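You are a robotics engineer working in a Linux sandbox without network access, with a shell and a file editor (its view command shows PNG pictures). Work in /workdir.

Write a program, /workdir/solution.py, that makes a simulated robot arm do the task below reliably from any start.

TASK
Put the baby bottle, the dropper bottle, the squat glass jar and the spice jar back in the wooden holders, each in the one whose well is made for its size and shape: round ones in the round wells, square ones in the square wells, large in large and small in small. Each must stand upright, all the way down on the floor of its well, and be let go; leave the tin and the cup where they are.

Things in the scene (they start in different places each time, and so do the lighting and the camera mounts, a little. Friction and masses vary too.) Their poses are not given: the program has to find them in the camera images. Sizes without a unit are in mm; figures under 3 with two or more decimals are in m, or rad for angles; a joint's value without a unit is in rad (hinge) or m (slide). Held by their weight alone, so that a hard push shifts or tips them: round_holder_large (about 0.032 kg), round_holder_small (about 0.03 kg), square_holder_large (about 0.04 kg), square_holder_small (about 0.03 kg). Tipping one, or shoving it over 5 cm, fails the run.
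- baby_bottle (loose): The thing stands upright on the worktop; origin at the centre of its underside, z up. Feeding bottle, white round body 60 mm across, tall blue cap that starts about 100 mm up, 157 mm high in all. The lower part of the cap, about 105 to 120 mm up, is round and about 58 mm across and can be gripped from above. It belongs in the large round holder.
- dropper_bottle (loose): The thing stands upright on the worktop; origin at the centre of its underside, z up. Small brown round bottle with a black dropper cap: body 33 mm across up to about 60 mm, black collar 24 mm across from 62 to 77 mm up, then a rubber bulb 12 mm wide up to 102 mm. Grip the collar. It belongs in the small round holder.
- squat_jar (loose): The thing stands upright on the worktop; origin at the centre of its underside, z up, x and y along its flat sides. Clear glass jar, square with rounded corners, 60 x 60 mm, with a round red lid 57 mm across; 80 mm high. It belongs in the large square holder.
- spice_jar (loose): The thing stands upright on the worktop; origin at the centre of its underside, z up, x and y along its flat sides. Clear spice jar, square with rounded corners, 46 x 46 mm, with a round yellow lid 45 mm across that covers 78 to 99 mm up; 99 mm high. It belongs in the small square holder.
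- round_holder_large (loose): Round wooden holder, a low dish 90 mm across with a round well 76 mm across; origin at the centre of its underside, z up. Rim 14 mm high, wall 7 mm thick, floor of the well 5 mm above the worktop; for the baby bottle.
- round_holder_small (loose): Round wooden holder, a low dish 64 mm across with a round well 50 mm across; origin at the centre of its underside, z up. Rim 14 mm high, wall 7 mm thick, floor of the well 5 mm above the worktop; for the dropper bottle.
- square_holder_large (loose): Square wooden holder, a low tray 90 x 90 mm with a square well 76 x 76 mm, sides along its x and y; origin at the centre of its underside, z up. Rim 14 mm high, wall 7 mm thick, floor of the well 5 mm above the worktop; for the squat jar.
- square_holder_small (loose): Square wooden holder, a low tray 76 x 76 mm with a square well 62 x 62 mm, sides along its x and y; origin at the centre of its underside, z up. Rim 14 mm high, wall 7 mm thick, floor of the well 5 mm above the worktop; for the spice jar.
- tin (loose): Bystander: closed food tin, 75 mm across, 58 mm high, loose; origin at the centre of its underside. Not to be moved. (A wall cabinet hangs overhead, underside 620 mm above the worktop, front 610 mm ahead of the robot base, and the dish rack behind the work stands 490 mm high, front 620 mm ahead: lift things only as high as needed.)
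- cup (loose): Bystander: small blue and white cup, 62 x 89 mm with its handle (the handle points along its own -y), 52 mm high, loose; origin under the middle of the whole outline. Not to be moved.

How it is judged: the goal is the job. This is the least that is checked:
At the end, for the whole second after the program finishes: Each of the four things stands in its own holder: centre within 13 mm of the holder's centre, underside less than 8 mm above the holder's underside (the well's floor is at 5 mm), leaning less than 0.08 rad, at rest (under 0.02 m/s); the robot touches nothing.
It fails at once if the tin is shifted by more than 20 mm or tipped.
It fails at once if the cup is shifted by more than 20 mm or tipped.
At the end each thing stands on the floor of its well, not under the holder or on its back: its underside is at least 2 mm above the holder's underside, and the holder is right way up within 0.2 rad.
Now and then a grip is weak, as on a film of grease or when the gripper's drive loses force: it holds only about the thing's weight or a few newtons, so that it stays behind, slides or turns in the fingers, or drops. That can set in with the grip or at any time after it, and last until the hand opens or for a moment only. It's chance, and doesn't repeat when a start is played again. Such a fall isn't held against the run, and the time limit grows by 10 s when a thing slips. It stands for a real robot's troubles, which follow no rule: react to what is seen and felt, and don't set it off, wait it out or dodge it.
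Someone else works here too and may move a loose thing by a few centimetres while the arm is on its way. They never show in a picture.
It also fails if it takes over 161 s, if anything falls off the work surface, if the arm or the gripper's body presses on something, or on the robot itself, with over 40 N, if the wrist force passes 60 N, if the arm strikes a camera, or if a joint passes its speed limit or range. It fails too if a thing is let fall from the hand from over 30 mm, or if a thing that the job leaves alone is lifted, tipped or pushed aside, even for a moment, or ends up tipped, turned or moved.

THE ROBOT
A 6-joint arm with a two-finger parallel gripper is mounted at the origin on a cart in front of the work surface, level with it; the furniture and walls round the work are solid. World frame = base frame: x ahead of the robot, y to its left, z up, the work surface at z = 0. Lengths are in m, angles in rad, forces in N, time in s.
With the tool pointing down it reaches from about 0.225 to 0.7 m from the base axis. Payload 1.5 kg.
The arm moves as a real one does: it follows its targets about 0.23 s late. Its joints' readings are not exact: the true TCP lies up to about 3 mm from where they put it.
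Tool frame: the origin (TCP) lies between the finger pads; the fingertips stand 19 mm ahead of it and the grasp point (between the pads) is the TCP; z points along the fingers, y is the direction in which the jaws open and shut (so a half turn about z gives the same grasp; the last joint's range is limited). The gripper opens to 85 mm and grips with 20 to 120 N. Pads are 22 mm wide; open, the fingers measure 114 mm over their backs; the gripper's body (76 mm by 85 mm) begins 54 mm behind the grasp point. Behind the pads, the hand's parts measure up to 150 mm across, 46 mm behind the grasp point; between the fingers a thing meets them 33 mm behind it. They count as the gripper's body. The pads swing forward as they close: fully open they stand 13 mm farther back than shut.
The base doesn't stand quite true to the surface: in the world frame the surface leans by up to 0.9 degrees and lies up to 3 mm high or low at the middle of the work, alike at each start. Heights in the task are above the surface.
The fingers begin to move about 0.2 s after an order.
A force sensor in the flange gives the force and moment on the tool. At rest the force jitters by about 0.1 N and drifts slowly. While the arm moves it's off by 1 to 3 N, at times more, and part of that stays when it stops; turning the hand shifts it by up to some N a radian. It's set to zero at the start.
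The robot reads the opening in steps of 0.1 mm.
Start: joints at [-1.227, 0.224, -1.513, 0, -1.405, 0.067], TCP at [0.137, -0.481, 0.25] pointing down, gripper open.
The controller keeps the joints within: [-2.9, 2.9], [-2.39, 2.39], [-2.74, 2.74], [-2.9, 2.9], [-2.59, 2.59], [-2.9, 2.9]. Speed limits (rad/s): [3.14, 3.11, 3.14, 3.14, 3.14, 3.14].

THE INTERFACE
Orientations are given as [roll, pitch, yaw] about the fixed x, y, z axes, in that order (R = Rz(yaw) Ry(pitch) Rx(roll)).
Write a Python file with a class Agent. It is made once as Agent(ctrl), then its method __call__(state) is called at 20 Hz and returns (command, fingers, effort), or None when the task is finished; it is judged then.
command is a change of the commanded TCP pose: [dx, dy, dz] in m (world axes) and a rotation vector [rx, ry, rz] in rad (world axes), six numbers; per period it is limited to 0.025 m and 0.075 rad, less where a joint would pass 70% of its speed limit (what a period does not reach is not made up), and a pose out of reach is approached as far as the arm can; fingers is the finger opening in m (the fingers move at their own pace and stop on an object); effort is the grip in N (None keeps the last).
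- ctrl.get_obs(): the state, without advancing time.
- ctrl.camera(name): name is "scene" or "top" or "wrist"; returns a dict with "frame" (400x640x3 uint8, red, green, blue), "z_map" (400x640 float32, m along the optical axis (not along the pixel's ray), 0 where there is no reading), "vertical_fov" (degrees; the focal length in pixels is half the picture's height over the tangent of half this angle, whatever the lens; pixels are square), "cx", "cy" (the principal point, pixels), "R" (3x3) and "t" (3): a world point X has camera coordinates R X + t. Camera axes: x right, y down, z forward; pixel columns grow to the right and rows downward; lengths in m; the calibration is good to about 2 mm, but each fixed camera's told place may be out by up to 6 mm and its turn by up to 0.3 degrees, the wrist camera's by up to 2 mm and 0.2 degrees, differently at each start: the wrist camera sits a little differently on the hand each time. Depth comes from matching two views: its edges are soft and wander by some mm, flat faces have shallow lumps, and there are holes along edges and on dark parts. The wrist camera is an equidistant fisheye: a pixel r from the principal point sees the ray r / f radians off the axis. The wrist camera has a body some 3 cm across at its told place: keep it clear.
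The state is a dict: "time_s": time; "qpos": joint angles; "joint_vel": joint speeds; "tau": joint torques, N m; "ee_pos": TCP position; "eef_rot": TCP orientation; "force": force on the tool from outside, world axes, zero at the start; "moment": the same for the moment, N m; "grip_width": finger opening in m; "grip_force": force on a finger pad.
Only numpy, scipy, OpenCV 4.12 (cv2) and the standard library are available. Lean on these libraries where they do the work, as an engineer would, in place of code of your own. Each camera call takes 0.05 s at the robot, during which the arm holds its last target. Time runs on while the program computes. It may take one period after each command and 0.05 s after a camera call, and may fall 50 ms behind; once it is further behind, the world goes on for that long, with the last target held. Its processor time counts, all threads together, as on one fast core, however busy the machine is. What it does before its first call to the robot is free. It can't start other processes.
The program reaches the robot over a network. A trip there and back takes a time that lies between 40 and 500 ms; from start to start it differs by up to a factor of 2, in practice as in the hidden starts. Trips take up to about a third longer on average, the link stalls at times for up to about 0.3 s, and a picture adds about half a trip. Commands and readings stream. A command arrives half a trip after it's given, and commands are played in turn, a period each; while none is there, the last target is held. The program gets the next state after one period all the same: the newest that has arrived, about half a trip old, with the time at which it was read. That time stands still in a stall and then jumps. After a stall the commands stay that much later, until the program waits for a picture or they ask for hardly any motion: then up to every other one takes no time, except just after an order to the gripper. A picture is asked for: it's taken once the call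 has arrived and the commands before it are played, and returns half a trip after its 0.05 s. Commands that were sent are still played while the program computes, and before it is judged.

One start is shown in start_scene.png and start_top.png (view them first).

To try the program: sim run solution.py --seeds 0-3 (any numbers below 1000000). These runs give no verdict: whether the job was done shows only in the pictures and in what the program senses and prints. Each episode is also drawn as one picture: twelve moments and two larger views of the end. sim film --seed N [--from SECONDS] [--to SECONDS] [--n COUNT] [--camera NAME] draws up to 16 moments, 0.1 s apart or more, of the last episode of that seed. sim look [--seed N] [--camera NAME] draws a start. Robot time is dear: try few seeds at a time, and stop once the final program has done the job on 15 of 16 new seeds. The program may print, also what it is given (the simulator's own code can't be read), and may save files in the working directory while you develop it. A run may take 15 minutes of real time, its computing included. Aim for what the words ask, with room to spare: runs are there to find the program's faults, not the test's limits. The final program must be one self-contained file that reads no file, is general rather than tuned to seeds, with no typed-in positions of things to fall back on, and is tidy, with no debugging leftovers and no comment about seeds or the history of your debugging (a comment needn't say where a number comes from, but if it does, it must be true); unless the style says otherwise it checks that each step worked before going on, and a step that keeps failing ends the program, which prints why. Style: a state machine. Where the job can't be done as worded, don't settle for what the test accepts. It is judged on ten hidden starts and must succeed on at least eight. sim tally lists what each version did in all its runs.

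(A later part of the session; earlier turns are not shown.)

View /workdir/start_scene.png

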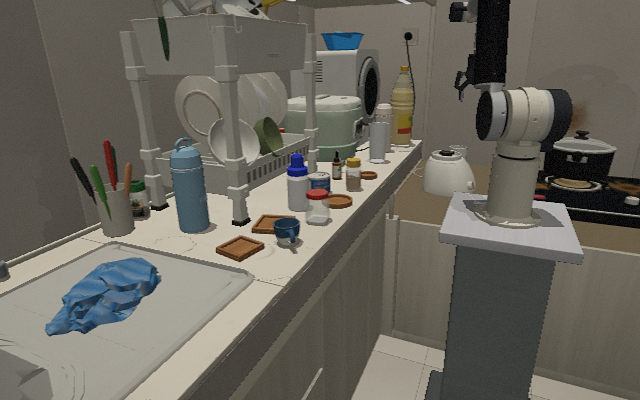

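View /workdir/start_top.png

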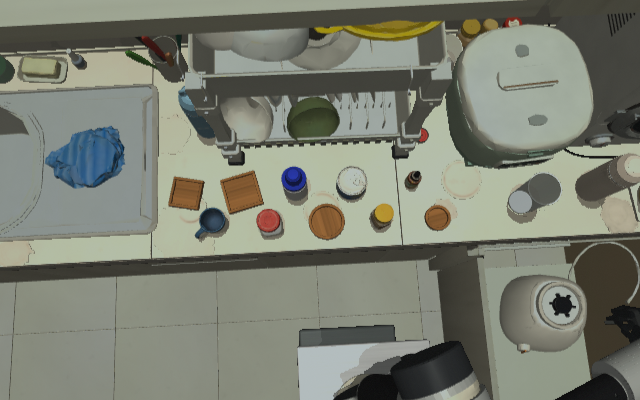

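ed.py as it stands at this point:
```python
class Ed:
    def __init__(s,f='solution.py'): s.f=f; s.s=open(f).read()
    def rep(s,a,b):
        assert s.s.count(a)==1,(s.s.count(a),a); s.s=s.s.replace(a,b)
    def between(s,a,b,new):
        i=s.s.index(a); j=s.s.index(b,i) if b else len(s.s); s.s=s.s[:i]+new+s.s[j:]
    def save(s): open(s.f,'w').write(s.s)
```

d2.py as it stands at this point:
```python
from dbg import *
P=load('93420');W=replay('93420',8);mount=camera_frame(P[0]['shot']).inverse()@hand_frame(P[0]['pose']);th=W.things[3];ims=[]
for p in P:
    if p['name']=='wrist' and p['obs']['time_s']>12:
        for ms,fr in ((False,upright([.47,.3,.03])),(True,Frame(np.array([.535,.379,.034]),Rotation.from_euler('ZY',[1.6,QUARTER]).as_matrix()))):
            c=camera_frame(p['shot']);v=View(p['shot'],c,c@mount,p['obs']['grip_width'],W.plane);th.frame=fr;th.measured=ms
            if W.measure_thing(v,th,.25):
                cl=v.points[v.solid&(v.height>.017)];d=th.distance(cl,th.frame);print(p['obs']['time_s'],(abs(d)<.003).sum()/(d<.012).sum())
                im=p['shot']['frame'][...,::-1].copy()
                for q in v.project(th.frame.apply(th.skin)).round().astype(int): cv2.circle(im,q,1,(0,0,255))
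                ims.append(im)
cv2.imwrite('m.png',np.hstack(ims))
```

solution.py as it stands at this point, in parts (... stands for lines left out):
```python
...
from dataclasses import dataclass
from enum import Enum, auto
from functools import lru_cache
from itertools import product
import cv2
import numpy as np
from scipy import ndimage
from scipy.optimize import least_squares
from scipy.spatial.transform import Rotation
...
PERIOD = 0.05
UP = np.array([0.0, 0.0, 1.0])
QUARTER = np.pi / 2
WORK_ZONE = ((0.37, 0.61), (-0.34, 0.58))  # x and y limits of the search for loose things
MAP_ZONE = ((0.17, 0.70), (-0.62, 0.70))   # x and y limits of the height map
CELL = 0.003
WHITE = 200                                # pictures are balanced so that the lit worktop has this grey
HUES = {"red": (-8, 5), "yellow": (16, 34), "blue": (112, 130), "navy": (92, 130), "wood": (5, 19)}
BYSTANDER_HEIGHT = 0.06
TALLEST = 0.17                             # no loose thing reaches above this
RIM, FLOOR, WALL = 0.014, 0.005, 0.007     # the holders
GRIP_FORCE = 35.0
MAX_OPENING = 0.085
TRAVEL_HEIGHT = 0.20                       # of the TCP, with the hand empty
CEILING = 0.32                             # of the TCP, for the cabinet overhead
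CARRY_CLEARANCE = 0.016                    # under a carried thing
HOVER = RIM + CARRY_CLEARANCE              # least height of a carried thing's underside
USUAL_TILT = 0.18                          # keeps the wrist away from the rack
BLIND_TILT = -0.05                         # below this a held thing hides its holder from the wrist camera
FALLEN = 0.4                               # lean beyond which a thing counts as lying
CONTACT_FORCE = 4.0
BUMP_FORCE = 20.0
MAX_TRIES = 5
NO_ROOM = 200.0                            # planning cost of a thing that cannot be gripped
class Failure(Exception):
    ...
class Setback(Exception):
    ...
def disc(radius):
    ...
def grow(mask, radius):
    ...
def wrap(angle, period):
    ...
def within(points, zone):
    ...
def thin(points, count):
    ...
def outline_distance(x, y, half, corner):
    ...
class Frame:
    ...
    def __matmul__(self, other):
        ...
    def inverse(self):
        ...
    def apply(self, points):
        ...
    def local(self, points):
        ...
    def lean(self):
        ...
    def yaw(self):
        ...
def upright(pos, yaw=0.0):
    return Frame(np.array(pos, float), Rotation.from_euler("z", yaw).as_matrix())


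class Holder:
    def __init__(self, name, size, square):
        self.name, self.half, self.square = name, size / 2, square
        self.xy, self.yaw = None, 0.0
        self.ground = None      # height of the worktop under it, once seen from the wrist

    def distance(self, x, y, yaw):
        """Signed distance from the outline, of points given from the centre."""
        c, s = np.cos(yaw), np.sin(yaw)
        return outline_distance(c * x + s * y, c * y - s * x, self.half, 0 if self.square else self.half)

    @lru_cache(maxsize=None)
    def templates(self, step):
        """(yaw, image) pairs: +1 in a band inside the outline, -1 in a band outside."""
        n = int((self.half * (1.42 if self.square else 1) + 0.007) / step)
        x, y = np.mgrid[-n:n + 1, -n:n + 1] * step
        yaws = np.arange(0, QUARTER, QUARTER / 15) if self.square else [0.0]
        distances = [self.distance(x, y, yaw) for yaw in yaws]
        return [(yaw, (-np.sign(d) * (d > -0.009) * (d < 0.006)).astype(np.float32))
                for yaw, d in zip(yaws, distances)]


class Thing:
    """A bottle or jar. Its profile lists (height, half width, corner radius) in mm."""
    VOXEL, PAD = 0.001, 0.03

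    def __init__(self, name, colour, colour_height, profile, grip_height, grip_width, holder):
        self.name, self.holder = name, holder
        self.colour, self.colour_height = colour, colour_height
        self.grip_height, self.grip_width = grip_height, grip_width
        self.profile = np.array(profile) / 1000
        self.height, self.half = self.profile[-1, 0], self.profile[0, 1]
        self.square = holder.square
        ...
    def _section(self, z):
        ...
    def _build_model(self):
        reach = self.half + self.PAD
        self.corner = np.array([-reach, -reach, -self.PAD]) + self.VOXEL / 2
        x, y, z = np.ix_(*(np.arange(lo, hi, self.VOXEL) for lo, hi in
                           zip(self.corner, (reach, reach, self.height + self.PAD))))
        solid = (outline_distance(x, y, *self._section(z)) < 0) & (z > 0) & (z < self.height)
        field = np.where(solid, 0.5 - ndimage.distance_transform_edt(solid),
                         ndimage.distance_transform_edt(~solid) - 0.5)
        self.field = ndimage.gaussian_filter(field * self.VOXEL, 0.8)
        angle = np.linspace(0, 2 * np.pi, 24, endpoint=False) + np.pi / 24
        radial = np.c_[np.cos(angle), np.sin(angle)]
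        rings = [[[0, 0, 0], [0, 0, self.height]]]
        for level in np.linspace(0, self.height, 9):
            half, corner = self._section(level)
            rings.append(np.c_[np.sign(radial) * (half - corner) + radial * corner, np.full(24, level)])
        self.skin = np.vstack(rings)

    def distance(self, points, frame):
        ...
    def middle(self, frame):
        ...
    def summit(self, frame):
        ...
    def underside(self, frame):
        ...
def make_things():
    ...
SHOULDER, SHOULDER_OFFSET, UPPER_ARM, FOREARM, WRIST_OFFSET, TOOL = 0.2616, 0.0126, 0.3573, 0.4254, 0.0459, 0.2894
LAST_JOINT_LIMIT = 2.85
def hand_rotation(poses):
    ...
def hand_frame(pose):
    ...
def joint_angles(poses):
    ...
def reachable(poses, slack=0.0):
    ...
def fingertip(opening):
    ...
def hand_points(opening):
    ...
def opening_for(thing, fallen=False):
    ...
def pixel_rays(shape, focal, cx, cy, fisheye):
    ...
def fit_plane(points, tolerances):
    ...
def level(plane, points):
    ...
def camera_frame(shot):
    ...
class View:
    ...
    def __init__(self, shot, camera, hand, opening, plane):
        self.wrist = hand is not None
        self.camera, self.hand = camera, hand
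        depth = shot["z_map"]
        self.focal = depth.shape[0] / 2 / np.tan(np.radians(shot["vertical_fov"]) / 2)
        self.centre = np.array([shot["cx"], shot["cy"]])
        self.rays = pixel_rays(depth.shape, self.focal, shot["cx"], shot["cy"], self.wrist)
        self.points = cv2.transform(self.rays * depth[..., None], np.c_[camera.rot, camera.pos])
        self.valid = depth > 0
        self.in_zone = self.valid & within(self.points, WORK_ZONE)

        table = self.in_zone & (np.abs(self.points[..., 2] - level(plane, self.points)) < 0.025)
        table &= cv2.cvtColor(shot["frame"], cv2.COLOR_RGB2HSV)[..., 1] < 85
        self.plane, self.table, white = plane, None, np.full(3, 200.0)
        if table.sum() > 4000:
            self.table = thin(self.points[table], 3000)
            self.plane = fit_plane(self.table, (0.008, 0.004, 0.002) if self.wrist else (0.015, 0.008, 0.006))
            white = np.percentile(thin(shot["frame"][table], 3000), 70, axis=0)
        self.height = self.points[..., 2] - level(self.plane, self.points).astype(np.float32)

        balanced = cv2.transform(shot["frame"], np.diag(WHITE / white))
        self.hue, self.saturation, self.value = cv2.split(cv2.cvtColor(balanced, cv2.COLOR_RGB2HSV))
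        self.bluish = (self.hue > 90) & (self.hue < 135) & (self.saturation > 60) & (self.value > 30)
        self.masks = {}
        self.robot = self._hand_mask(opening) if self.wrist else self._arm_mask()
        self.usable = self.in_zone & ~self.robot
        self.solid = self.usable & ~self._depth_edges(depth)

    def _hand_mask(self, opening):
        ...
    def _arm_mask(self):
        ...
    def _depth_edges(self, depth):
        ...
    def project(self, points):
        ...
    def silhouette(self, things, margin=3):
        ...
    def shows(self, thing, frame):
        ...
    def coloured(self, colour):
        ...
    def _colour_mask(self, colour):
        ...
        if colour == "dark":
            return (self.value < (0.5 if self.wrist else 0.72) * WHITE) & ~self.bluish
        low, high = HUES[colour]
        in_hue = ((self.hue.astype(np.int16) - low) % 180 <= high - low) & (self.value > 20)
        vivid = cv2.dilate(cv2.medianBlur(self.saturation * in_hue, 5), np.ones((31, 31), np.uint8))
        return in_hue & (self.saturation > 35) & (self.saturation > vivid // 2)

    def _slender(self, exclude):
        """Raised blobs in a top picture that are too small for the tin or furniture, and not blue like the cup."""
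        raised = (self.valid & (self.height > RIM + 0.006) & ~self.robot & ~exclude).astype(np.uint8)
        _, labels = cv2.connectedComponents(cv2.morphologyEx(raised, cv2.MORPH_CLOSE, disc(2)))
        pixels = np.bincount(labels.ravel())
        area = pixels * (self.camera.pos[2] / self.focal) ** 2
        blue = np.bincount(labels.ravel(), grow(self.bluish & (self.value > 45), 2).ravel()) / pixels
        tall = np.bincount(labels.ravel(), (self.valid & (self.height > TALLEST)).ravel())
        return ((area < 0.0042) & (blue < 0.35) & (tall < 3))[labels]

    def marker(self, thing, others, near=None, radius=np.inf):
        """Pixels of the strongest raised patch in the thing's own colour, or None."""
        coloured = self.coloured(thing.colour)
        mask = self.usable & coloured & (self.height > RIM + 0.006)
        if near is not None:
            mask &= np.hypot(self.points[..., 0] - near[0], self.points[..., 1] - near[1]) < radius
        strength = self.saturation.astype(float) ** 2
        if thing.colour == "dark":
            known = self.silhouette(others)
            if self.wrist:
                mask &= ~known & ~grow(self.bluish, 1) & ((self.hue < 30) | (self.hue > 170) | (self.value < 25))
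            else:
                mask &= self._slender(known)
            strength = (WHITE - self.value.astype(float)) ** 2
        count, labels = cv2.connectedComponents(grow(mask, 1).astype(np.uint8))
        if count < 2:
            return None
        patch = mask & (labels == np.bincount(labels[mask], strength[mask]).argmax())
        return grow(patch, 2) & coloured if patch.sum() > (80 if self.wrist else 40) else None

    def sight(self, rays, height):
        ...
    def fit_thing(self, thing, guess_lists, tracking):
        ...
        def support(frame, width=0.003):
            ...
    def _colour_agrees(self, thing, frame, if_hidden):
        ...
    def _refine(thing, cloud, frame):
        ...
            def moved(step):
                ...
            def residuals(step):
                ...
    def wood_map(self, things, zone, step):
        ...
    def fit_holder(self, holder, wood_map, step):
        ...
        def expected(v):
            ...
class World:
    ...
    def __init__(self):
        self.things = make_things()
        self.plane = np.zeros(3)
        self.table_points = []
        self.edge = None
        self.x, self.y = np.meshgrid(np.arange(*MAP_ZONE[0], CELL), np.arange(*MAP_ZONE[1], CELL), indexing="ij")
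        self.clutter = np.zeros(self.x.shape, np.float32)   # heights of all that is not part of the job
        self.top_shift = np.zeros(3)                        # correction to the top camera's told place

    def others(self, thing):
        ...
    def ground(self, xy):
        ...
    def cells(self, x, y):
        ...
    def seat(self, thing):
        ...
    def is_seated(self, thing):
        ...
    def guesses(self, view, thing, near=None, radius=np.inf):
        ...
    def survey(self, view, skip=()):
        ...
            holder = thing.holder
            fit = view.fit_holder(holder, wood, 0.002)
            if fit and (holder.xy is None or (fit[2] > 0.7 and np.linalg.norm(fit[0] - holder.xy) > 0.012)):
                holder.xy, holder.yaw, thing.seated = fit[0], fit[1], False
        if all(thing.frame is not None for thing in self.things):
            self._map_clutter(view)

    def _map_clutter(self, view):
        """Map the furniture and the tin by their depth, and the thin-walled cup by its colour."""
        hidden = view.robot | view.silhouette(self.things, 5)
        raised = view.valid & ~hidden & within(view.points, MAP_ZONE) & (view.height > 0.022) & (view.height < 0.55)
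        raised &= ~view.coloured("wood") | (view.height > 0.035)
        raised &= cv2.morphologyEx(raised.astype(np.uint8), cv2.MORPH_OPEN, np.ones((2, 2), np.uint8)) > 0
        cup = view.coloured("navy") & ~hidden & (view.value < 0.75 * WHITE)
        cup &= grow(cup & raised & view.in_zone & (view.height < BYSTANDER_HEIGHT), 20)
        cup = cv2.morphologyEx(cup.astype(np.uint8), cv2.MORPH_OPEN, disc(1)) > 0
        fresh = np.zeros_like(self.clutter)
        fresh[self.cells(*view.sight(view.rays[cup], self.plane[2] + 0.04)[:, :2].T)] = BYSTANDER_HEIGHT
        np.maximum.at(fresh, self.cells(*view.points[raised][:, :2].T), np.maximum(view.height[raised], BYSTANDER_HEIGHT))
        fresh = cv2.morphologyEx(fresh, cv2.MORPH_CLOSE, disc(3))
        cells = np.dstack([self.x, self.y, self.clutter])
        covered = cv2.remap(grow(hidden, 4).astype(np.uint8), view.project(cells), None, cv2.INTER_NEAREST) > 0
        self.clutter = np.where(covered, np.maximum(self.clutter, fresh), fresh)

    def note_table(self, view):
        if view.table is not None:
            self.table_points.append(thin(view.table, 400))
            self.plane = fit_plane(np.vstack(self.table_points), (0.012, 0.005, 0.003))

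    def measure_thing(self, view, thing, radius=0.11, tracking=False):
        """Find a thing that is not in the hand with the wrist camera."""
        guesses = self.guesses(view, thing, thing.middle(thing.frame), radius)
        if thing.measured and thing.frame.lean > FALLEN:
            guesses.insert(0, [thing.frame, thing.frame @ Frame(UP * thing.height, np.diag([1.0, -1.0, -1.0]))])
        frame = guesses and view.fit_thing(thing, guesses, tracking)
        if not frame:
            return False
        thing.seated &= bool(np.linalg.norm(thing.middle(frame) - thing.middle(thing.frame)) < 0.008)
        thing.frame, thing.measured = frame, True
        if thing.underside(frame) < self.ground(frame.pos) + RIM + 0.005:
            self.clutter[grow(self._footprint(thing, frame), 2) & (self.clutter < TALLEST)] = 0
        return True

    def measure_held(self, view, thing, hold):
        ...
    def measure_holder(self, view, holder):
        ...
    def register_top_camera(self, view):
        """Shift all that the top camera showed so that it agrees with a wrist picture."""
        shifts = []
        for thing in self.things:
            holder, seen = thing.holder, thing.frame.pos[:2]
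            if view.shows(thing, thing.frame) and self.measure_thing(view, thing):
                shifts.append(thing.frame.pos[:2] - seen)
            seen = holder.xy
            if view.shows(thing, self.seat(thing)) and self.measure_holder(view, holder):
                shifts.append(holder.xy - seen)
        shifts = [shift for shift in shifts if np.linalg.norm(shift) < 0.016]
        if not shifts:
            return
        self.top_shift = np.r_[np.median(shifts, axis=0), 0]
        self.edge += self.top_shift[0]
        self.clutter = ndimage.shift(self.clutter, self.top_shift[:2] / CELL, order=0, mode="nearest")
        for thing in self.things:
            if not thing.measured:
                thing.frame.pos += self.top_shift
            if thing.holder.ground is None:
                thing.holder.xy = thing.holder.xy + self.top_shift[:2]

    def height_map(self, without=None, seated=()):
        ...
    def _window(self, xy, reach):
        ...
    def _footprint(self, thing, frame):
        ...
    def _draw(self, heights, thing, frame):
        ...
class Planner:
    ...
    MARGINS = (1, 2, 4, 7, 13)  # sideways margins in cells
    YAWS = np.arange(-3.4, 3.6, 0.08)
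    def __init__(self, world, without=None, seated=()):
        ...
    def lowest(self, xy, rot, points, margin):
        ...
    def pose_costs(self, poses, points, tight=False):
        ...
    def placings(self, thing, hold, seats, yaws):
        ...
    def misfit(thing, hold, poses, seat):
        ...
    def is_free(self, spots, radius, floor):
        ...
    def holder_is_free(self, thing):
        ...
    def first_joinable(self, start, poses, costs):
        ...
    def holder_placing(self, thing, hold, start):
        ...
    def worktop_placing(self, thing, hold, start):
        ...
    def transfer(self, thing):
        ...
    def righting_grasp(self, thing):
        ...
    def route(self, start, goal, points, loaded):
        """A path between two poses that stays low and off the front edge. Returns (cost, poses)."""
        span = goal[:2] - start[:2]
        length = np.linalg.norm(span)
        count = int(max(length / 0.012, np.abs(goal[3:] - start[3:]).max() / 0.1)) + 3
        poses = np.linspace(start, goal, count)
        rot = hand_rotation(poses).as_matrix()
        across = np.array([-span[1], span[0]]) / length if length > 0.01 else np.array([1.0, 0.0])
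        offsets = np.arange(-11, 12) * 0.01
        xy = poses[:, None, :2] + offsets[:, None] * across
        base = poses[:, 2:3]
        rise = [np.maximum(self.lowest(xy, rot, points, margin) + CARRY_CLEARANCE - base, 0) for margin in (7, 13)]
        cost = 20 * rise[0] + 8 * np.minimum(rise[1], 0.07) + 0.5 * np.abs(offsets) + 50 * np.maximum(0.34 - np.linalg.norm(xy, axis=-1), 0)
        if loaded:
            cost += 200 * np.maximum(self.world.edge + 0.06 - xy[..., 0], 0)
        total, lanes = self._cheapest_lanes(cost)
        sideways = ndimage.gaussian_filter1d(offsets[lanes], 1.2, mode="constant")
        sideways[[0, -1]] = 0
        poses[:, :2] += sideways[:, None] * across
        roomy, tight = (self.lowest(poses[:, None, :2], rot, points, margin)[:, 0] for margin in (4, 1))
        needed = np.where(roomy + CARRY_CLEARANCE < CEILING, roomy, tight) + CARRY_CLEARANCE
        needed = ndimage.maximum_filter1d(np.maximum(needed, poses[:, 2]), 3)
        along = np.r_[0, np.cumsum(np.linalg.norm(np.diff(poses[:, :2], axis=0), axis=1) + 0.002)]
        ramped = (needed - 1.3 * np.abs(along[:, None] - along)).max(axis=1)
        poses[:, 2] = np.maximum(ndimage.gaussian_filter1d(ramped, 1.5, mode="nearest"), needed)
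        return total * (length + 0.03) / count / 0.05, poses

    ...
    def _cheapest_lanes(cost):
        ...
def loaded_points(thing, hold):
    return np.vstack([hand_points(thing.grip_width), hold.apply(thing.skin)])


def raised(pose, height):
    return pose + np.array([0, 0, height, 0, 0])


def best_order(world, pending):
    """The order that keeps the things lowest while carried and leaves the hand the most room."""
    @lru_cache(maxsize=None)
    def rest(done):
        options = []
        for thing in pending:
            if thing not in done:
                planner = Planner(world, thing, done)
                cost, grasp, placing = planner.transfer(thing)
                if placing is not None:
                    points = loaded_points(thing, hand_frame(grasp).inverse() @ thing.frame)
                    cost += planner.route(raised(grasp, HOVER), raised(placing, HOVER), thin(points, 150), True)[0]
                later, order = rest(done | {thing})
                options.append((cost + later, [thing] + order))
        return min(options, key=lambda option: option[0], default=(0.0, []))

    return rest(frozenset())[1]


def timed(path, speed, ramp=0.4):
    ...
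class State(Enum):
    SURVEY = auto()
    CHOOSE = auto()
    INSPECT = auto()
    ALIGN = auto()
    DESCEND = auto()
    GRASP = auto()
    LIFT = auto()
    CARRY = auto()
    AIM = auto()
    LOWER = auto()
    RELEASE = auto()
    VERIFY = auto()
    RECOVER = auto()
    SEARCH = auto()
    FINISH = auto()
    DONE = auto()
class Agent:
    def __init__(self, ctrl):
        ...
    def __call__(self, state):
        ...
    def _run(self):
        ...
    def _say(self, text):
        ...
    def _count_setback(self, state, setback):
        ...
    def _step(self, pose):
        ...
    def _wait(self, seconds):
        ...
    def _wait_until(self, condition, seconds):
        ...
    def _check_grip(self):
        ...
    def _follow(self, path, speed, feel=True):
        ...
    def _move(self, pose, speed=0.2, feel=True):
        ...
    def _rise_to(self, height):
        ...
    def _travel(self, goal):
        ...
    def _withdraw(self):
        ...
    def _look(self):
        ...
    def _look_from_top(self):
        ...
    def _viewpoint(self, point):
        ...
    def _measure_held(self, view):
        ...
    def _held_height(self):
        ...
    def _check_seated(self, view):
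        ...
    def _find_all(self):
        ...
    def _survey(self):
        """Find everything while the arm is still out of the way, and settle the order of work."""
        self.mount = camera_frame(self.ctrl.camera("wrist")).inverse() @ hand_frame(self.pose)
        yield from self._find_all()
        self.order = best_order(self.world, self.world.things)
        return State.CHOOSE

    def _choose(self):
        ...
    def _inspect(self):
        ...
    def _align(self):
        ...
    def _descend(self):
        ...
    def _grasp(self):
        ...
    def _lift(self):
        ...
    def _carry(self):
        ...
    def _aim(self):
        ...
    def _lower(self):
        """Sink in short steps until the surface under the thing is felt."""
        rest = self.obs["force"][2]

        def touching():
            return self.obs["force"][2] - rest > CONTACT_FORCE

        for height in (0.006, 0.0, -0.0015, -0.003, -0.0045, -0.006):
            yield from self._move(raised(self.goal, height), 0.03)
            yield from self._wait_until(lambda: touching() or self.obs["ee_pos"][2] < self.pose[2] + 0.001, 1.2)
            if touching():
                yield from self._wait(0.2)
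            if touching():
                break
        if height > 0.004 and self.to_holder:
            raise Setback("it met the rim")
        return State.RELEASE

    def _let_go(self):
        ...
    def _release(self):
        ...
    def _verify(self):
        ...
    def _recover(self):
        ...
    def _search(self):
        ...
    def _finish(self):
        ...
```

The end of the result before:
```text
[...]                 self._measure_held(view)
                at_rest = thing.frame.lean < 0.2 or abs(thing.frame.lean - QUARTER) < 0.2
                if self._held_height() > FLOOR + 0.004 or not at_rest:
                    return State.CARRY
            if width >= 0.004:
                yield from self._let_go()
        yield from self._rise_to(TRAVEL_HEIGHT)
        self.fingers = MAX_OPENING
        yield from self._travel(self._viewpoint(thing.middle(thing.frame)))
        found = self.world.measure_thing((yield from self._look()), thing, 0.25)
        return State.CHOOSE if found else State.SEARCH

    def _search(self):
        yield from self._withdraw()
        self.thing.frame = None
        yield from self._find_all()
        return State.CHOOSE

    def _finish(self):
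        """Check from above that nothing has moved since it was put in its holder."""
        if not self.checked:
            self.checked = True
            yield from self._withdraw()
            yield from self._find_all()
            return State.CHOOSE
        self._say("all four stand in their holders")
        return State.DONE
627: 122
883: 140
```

```bash
cd /workdir; python3 - <<'E'
from ed import Ed
import re
e=Ed()
e.rep('''        self.top_shift = np.zeros(3)   ''','''        self.first_clutter = None                           # the same, before anything was touched
        self.top_shift = np.zeros(3)   ''')
e.rep('''np.maximum(self.clutter, fresh), fresh)
''','''np.maximum(self.clutter, fresh), fresh)
        if self.first_clutter is None:
            self.first_clutter = self.clutter.copy()
''')
e.rep('''        if not frame:
            return False
        thing.seated &= bool(np.linalg.norm(thing.middle(frame) - thing.middle(thing.frame)) < 0.008)
''','''        if not frame:
            return False
        middle = thing.middle(frame)
        if middle[2] - self.ground(middle) < self.first_clutter[self.cells(*middle[:2])] - 0.01:
            return False    # that is the tin or the cup
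        thing.seated &= bool(np.linalg.norm(middle - thing.middle(thing.frame)) < 0.008)
''')
e.rep('''        self.clutter = ndimage.shift(self.clutter, self.top_shift[:2] / CELL, order=0, mode="nearest")
''','''        self.clutter, self.first_clutter = (ndimage.shift(heights, self.top_shift[:2] / CELL, order=0, mode="nearest")
                                            for heights in (self.clutter, self.first_clutter))
''')
e.rep('''                break
        if height > 0.004''','''                break
        else:
            raise Setback("nothing is felt under it")
        if height > 0.004''')
e.rep('''        for level in np.linspace(0, self.height, 9):
            half, corner = self._section(level)''','''        for height in np.linspace(0, self.height, 9):
            half, corner = self._section(height)''')
e.rep('np.full(24, level)','np.full(24, height)')
for a,b in (('    def _slender','    def marker'),('    def _map_clutter','    def note_table')):
    i=e.s.index(a);j=e.s.index(b);e.s=e.s[:i]+re.sub(r'\braised\b','proud',e.s[i:j])+e.s[j:]
e.rep('''        np.maximum.at(fresh, self.cells(*view.points[proud][:, :2].T), np.maximum(view.height[proud], BYSTANDER_HEIGHT))
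''','''        heights = np.maximum(view.height[proud], BYSTANDER_HEIGHT)
        np.maximum.at(fresh, self.cells(*view.points[proud][:, :2].T), heights)
''')
e.rep(''' + 0.5 * np.abs(offsets) + 50 * np.maximum(0.34 - np.linalg.norm(xy, axis=-1), 0)
''',''' + 0.5 * np.abs(offsets)
        cost += 50 * np.maximum(0.34 - np.linalg.norm(xy, axis=-1), 0)      # off the robot's own base
''')
e.rep('def best_order(world, pending):','def best_order(world):')
e.rep('for thing in pending:','for thing in world.things:')
e.rep('best_order(self.world, self.world.things)','best_order(self.world)')
e.rep('np.full(3, 200.0)','np.full(3, WHITE)')
e.rep('''    """A bottle or jar. Its profile lists (height, half width, corner radius) in mm."""''','''    """A bottle or jar.

    Its profile lists (height, half width, corner radius) in mm. It is recognised by a patch
    of colour centred at colour_height, and gripped with the TCP at grip_height.
    """''')
e.save()
E
awk 'length>120{print NR}' solution.py; python3 d2.py 2>&1 | tail -2 | cut -c 1-100; sim run solution.py --seeds 200-207
```

```text
           ~~~~~~~~~~~~~~~^^^^^^^^^^^^^^^^^^^^^^^^^^^^^^^^^^^^^^^
ValueError: need at least one array to concatenate
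seed 200: ran (71.65 s, 1.52 s of it while the program computed)
  peaks (forces smoothed over 0.04 s; joint_speed as a share of its limit): {'wrist_N': 20.88, 'joint_speed': 0.44}
  printed:
    [ 18.4 s] the baby bottle stands in the large round holder, 0.2 mm off centre
    [ 37.2 s] the dropper bottle stands in the small round holder, 0.9 mm off centre
    [ 51.9 s] the spice jar stands in the small square holder, 1.2 mm off centre
    [ 67.9 s] the squat jar stands in the large square holder, 0.9 mm off centre
    [ 70.3 s] all four stand in their holders
seed 201: ran (72.23 s, 1.6 s of it while the program computed)
  peaks (forces smoothed over 0.04 s; joint_speed as a share of its limit): {'wrist_N': 17.95, 'joint_speed': 0.4}
  printed:
    [ 19.1 s] the squat jar stands in the large square holder, 1.2 mm off centre
    [ 35.8 s] the baby bottle stands in the large round holder, 0.9 mm off centre
    [ 51.3 s] the dropper bottle stands in the small round holder, 1.6 mm off centre
    [ 67.4 s] the spice jar stands in the small square holder, 0.9 mm off centre
    [ 70.8 s] all four stand in their holders
seed 202: ran (72.88 s, 1.77 s of it while the program computed)
  peaks (forces smoothed over 0.04 s; joint_speed as a share of its limit): {'wrist_N': 18.03, 'joint_speed': 0.39}
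  printed:
    [ 17.8 s] the spice jar stands in the small square holder, 1.2 mm off centre
    [ 35.0 s] the baby bottle stands in the large round holder, 0.6 mm off centre
    [ 49.0 s] the squat jar stands in the large square holder, 1.5 mm off centre
    [ 50.8 s] the spice jar stands in the small square holder, 0.2 mm off centre
    [ 68.4 s] the dropper bottle stands in the small round holder, 0.4 mm off centre
    [ 71.5 s] all four stand in their holders
seed 203: ran (87.6 s, 1.67 s of it while the program computed)
  peaks (forces smoothed over 0.04 s; joint_speed as a share of its limit): {'wrist_N': 19.77, 'joint_speed': 0.44}; upsets: ['baby_bottle was moved 23 mm at 5.1 s']
  printed:
    [  5.6 s] baby bottle, DESCEND: it has moved
    [ 20.7 s] baby bottle, RELEASE: it is stood on the worktop for a new grip
    [ 36.5 s] the baby bottle stands in the large round holder, 0.6 mm off centre
    [ 53.0 s] the dropper bottle stands in the small round holder, 0.6 mm off centre
    [ 67.6 s] the squat jar stands in the large square holder, 0.1 mm off centre
    [ 83.5 s] the spice jar stands in the small square holder, 1.0 mm off centre
    [ 86.2 s] all four stand in their holders
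seed 204: ran (67.05 s, 1.53 s of it while the program computed)
  peaks (forces smoothed over 0.04 s; joint_speed as a share of its limit): {'wrist_N': 19.31, 'joint_speed': 0.48}
  printed:
    [ 16.0 s] the squat jar stands in the large square holder, 1.1 mm off centre
    [ 33.8 s] the baby bottle stands in the large round holder, 1.3 mm off centre
    [ 48.0 s] the spice jar stands in the small square holder, 0.4 mm off centre
    [ 63.2 s] the dropper bottle stands in the small round holder, 1.3 mm off centre
    [ 65.6 s] all four stand in their holders
seed 205: ran (82.24 s, 1.77 s of it while the program computed)
  peaks (forces smoothed over 0.04 s; joint_speed as a share of its limit): {'wrist_N': 17.09, 'joint_speed': 0.46}; upsets: ['baby_bottle was moved 21 mm at 19.3 s']
  printed:
    [ 18.4 s] the dropper bottle stands in the small round holder, 1.5 mm off centre
    [ 36.2 s] the spice jar stands in the small square holder, 0.8 mm off centre
    [ 55.4 s] the baby bottle stands in the large round holder, 0.3 mm off centre
    [ 62.1 s] squat jar, LIFT: the grip gave way
    [ 78.7 s] the squat jar stands in the large square holder, 1.2 mm off centre
    [ 80.8 s] all four stand in their holders
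seed 206: ran (89.9 s, 1.55 s of it while the program computed)
  peaks (forces smoothed over 0.04 s; joint_speed as a share of its limit): {'wrist_N': 16.65, 'joint_speed': 0.4}; upsets: ['baby_bottle was moved 22 mm at 6.1 s']
  printed:
    [ 17.9 s] the squat jar stands in the large square holder, 0.7 mm off centre
    [ 37.3 s] the baby bottle stands in the large round holder, 0.6 mm off centre
    [ 45.7 s] dropper bottle, LIFT: it did not come up with the hand
    [ 52.4 s] dropper bottle, RELEASE: it is stood on the worktop for a new grip
    [ 68.9 s] the dropper bottle stands in the small round holder, 0.8 mm off centre
    [ 86.0 s] the spice jar stands in the small square holder, 1.5 mm off centre
    [ 88.5 s] all four stand in their holders
seed 207: ran (74.28 s, 1.56 s of it while the program computed)
  peaks (forces smoothed over 0.04 s; joint_speed as a share of its limit): {'wrist_N': 18.29, 'joint_speed': 0.44}; upsets: ['baby_bottle was moved 16 mm at 3.1 s']
  printed:
    [ 19.0 s] the baby bottle stands in the large round holder, 0.3 mm off centre
    [ 37.3 s] the squat jar stands in the large square holder, 1.8 mm off centre
    [ 53.0 s] the spice jar stands in the small square holder, 2.4 mm off centre
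    [ 70.7 s] the dropper bottle stands in the small round holder, 1.1 mm off centre
    [ 72.8 s] all four stand in their holders
seed 200 drawn, picture: /workdir/pics/film_61_200.png
seed 201 drawn, picture: /workdir/pics/film_61_201.png
seed 202 drawn, picture: /workdir/pics/film_61_202.png
seed 203 drawn, picture: /workdir/pics/film_61_203.png
seed 204 drawn, picture: /workdir/pics/film_61_204.png
seed 205 drawn, picture: /workdir/pics/film_61_205.png
seed 206 drawn, picture: /workdir/pics/film_61_206.png
seed 207 drawn, picture: /workdir/pics/film_61_207.png
8 run
```

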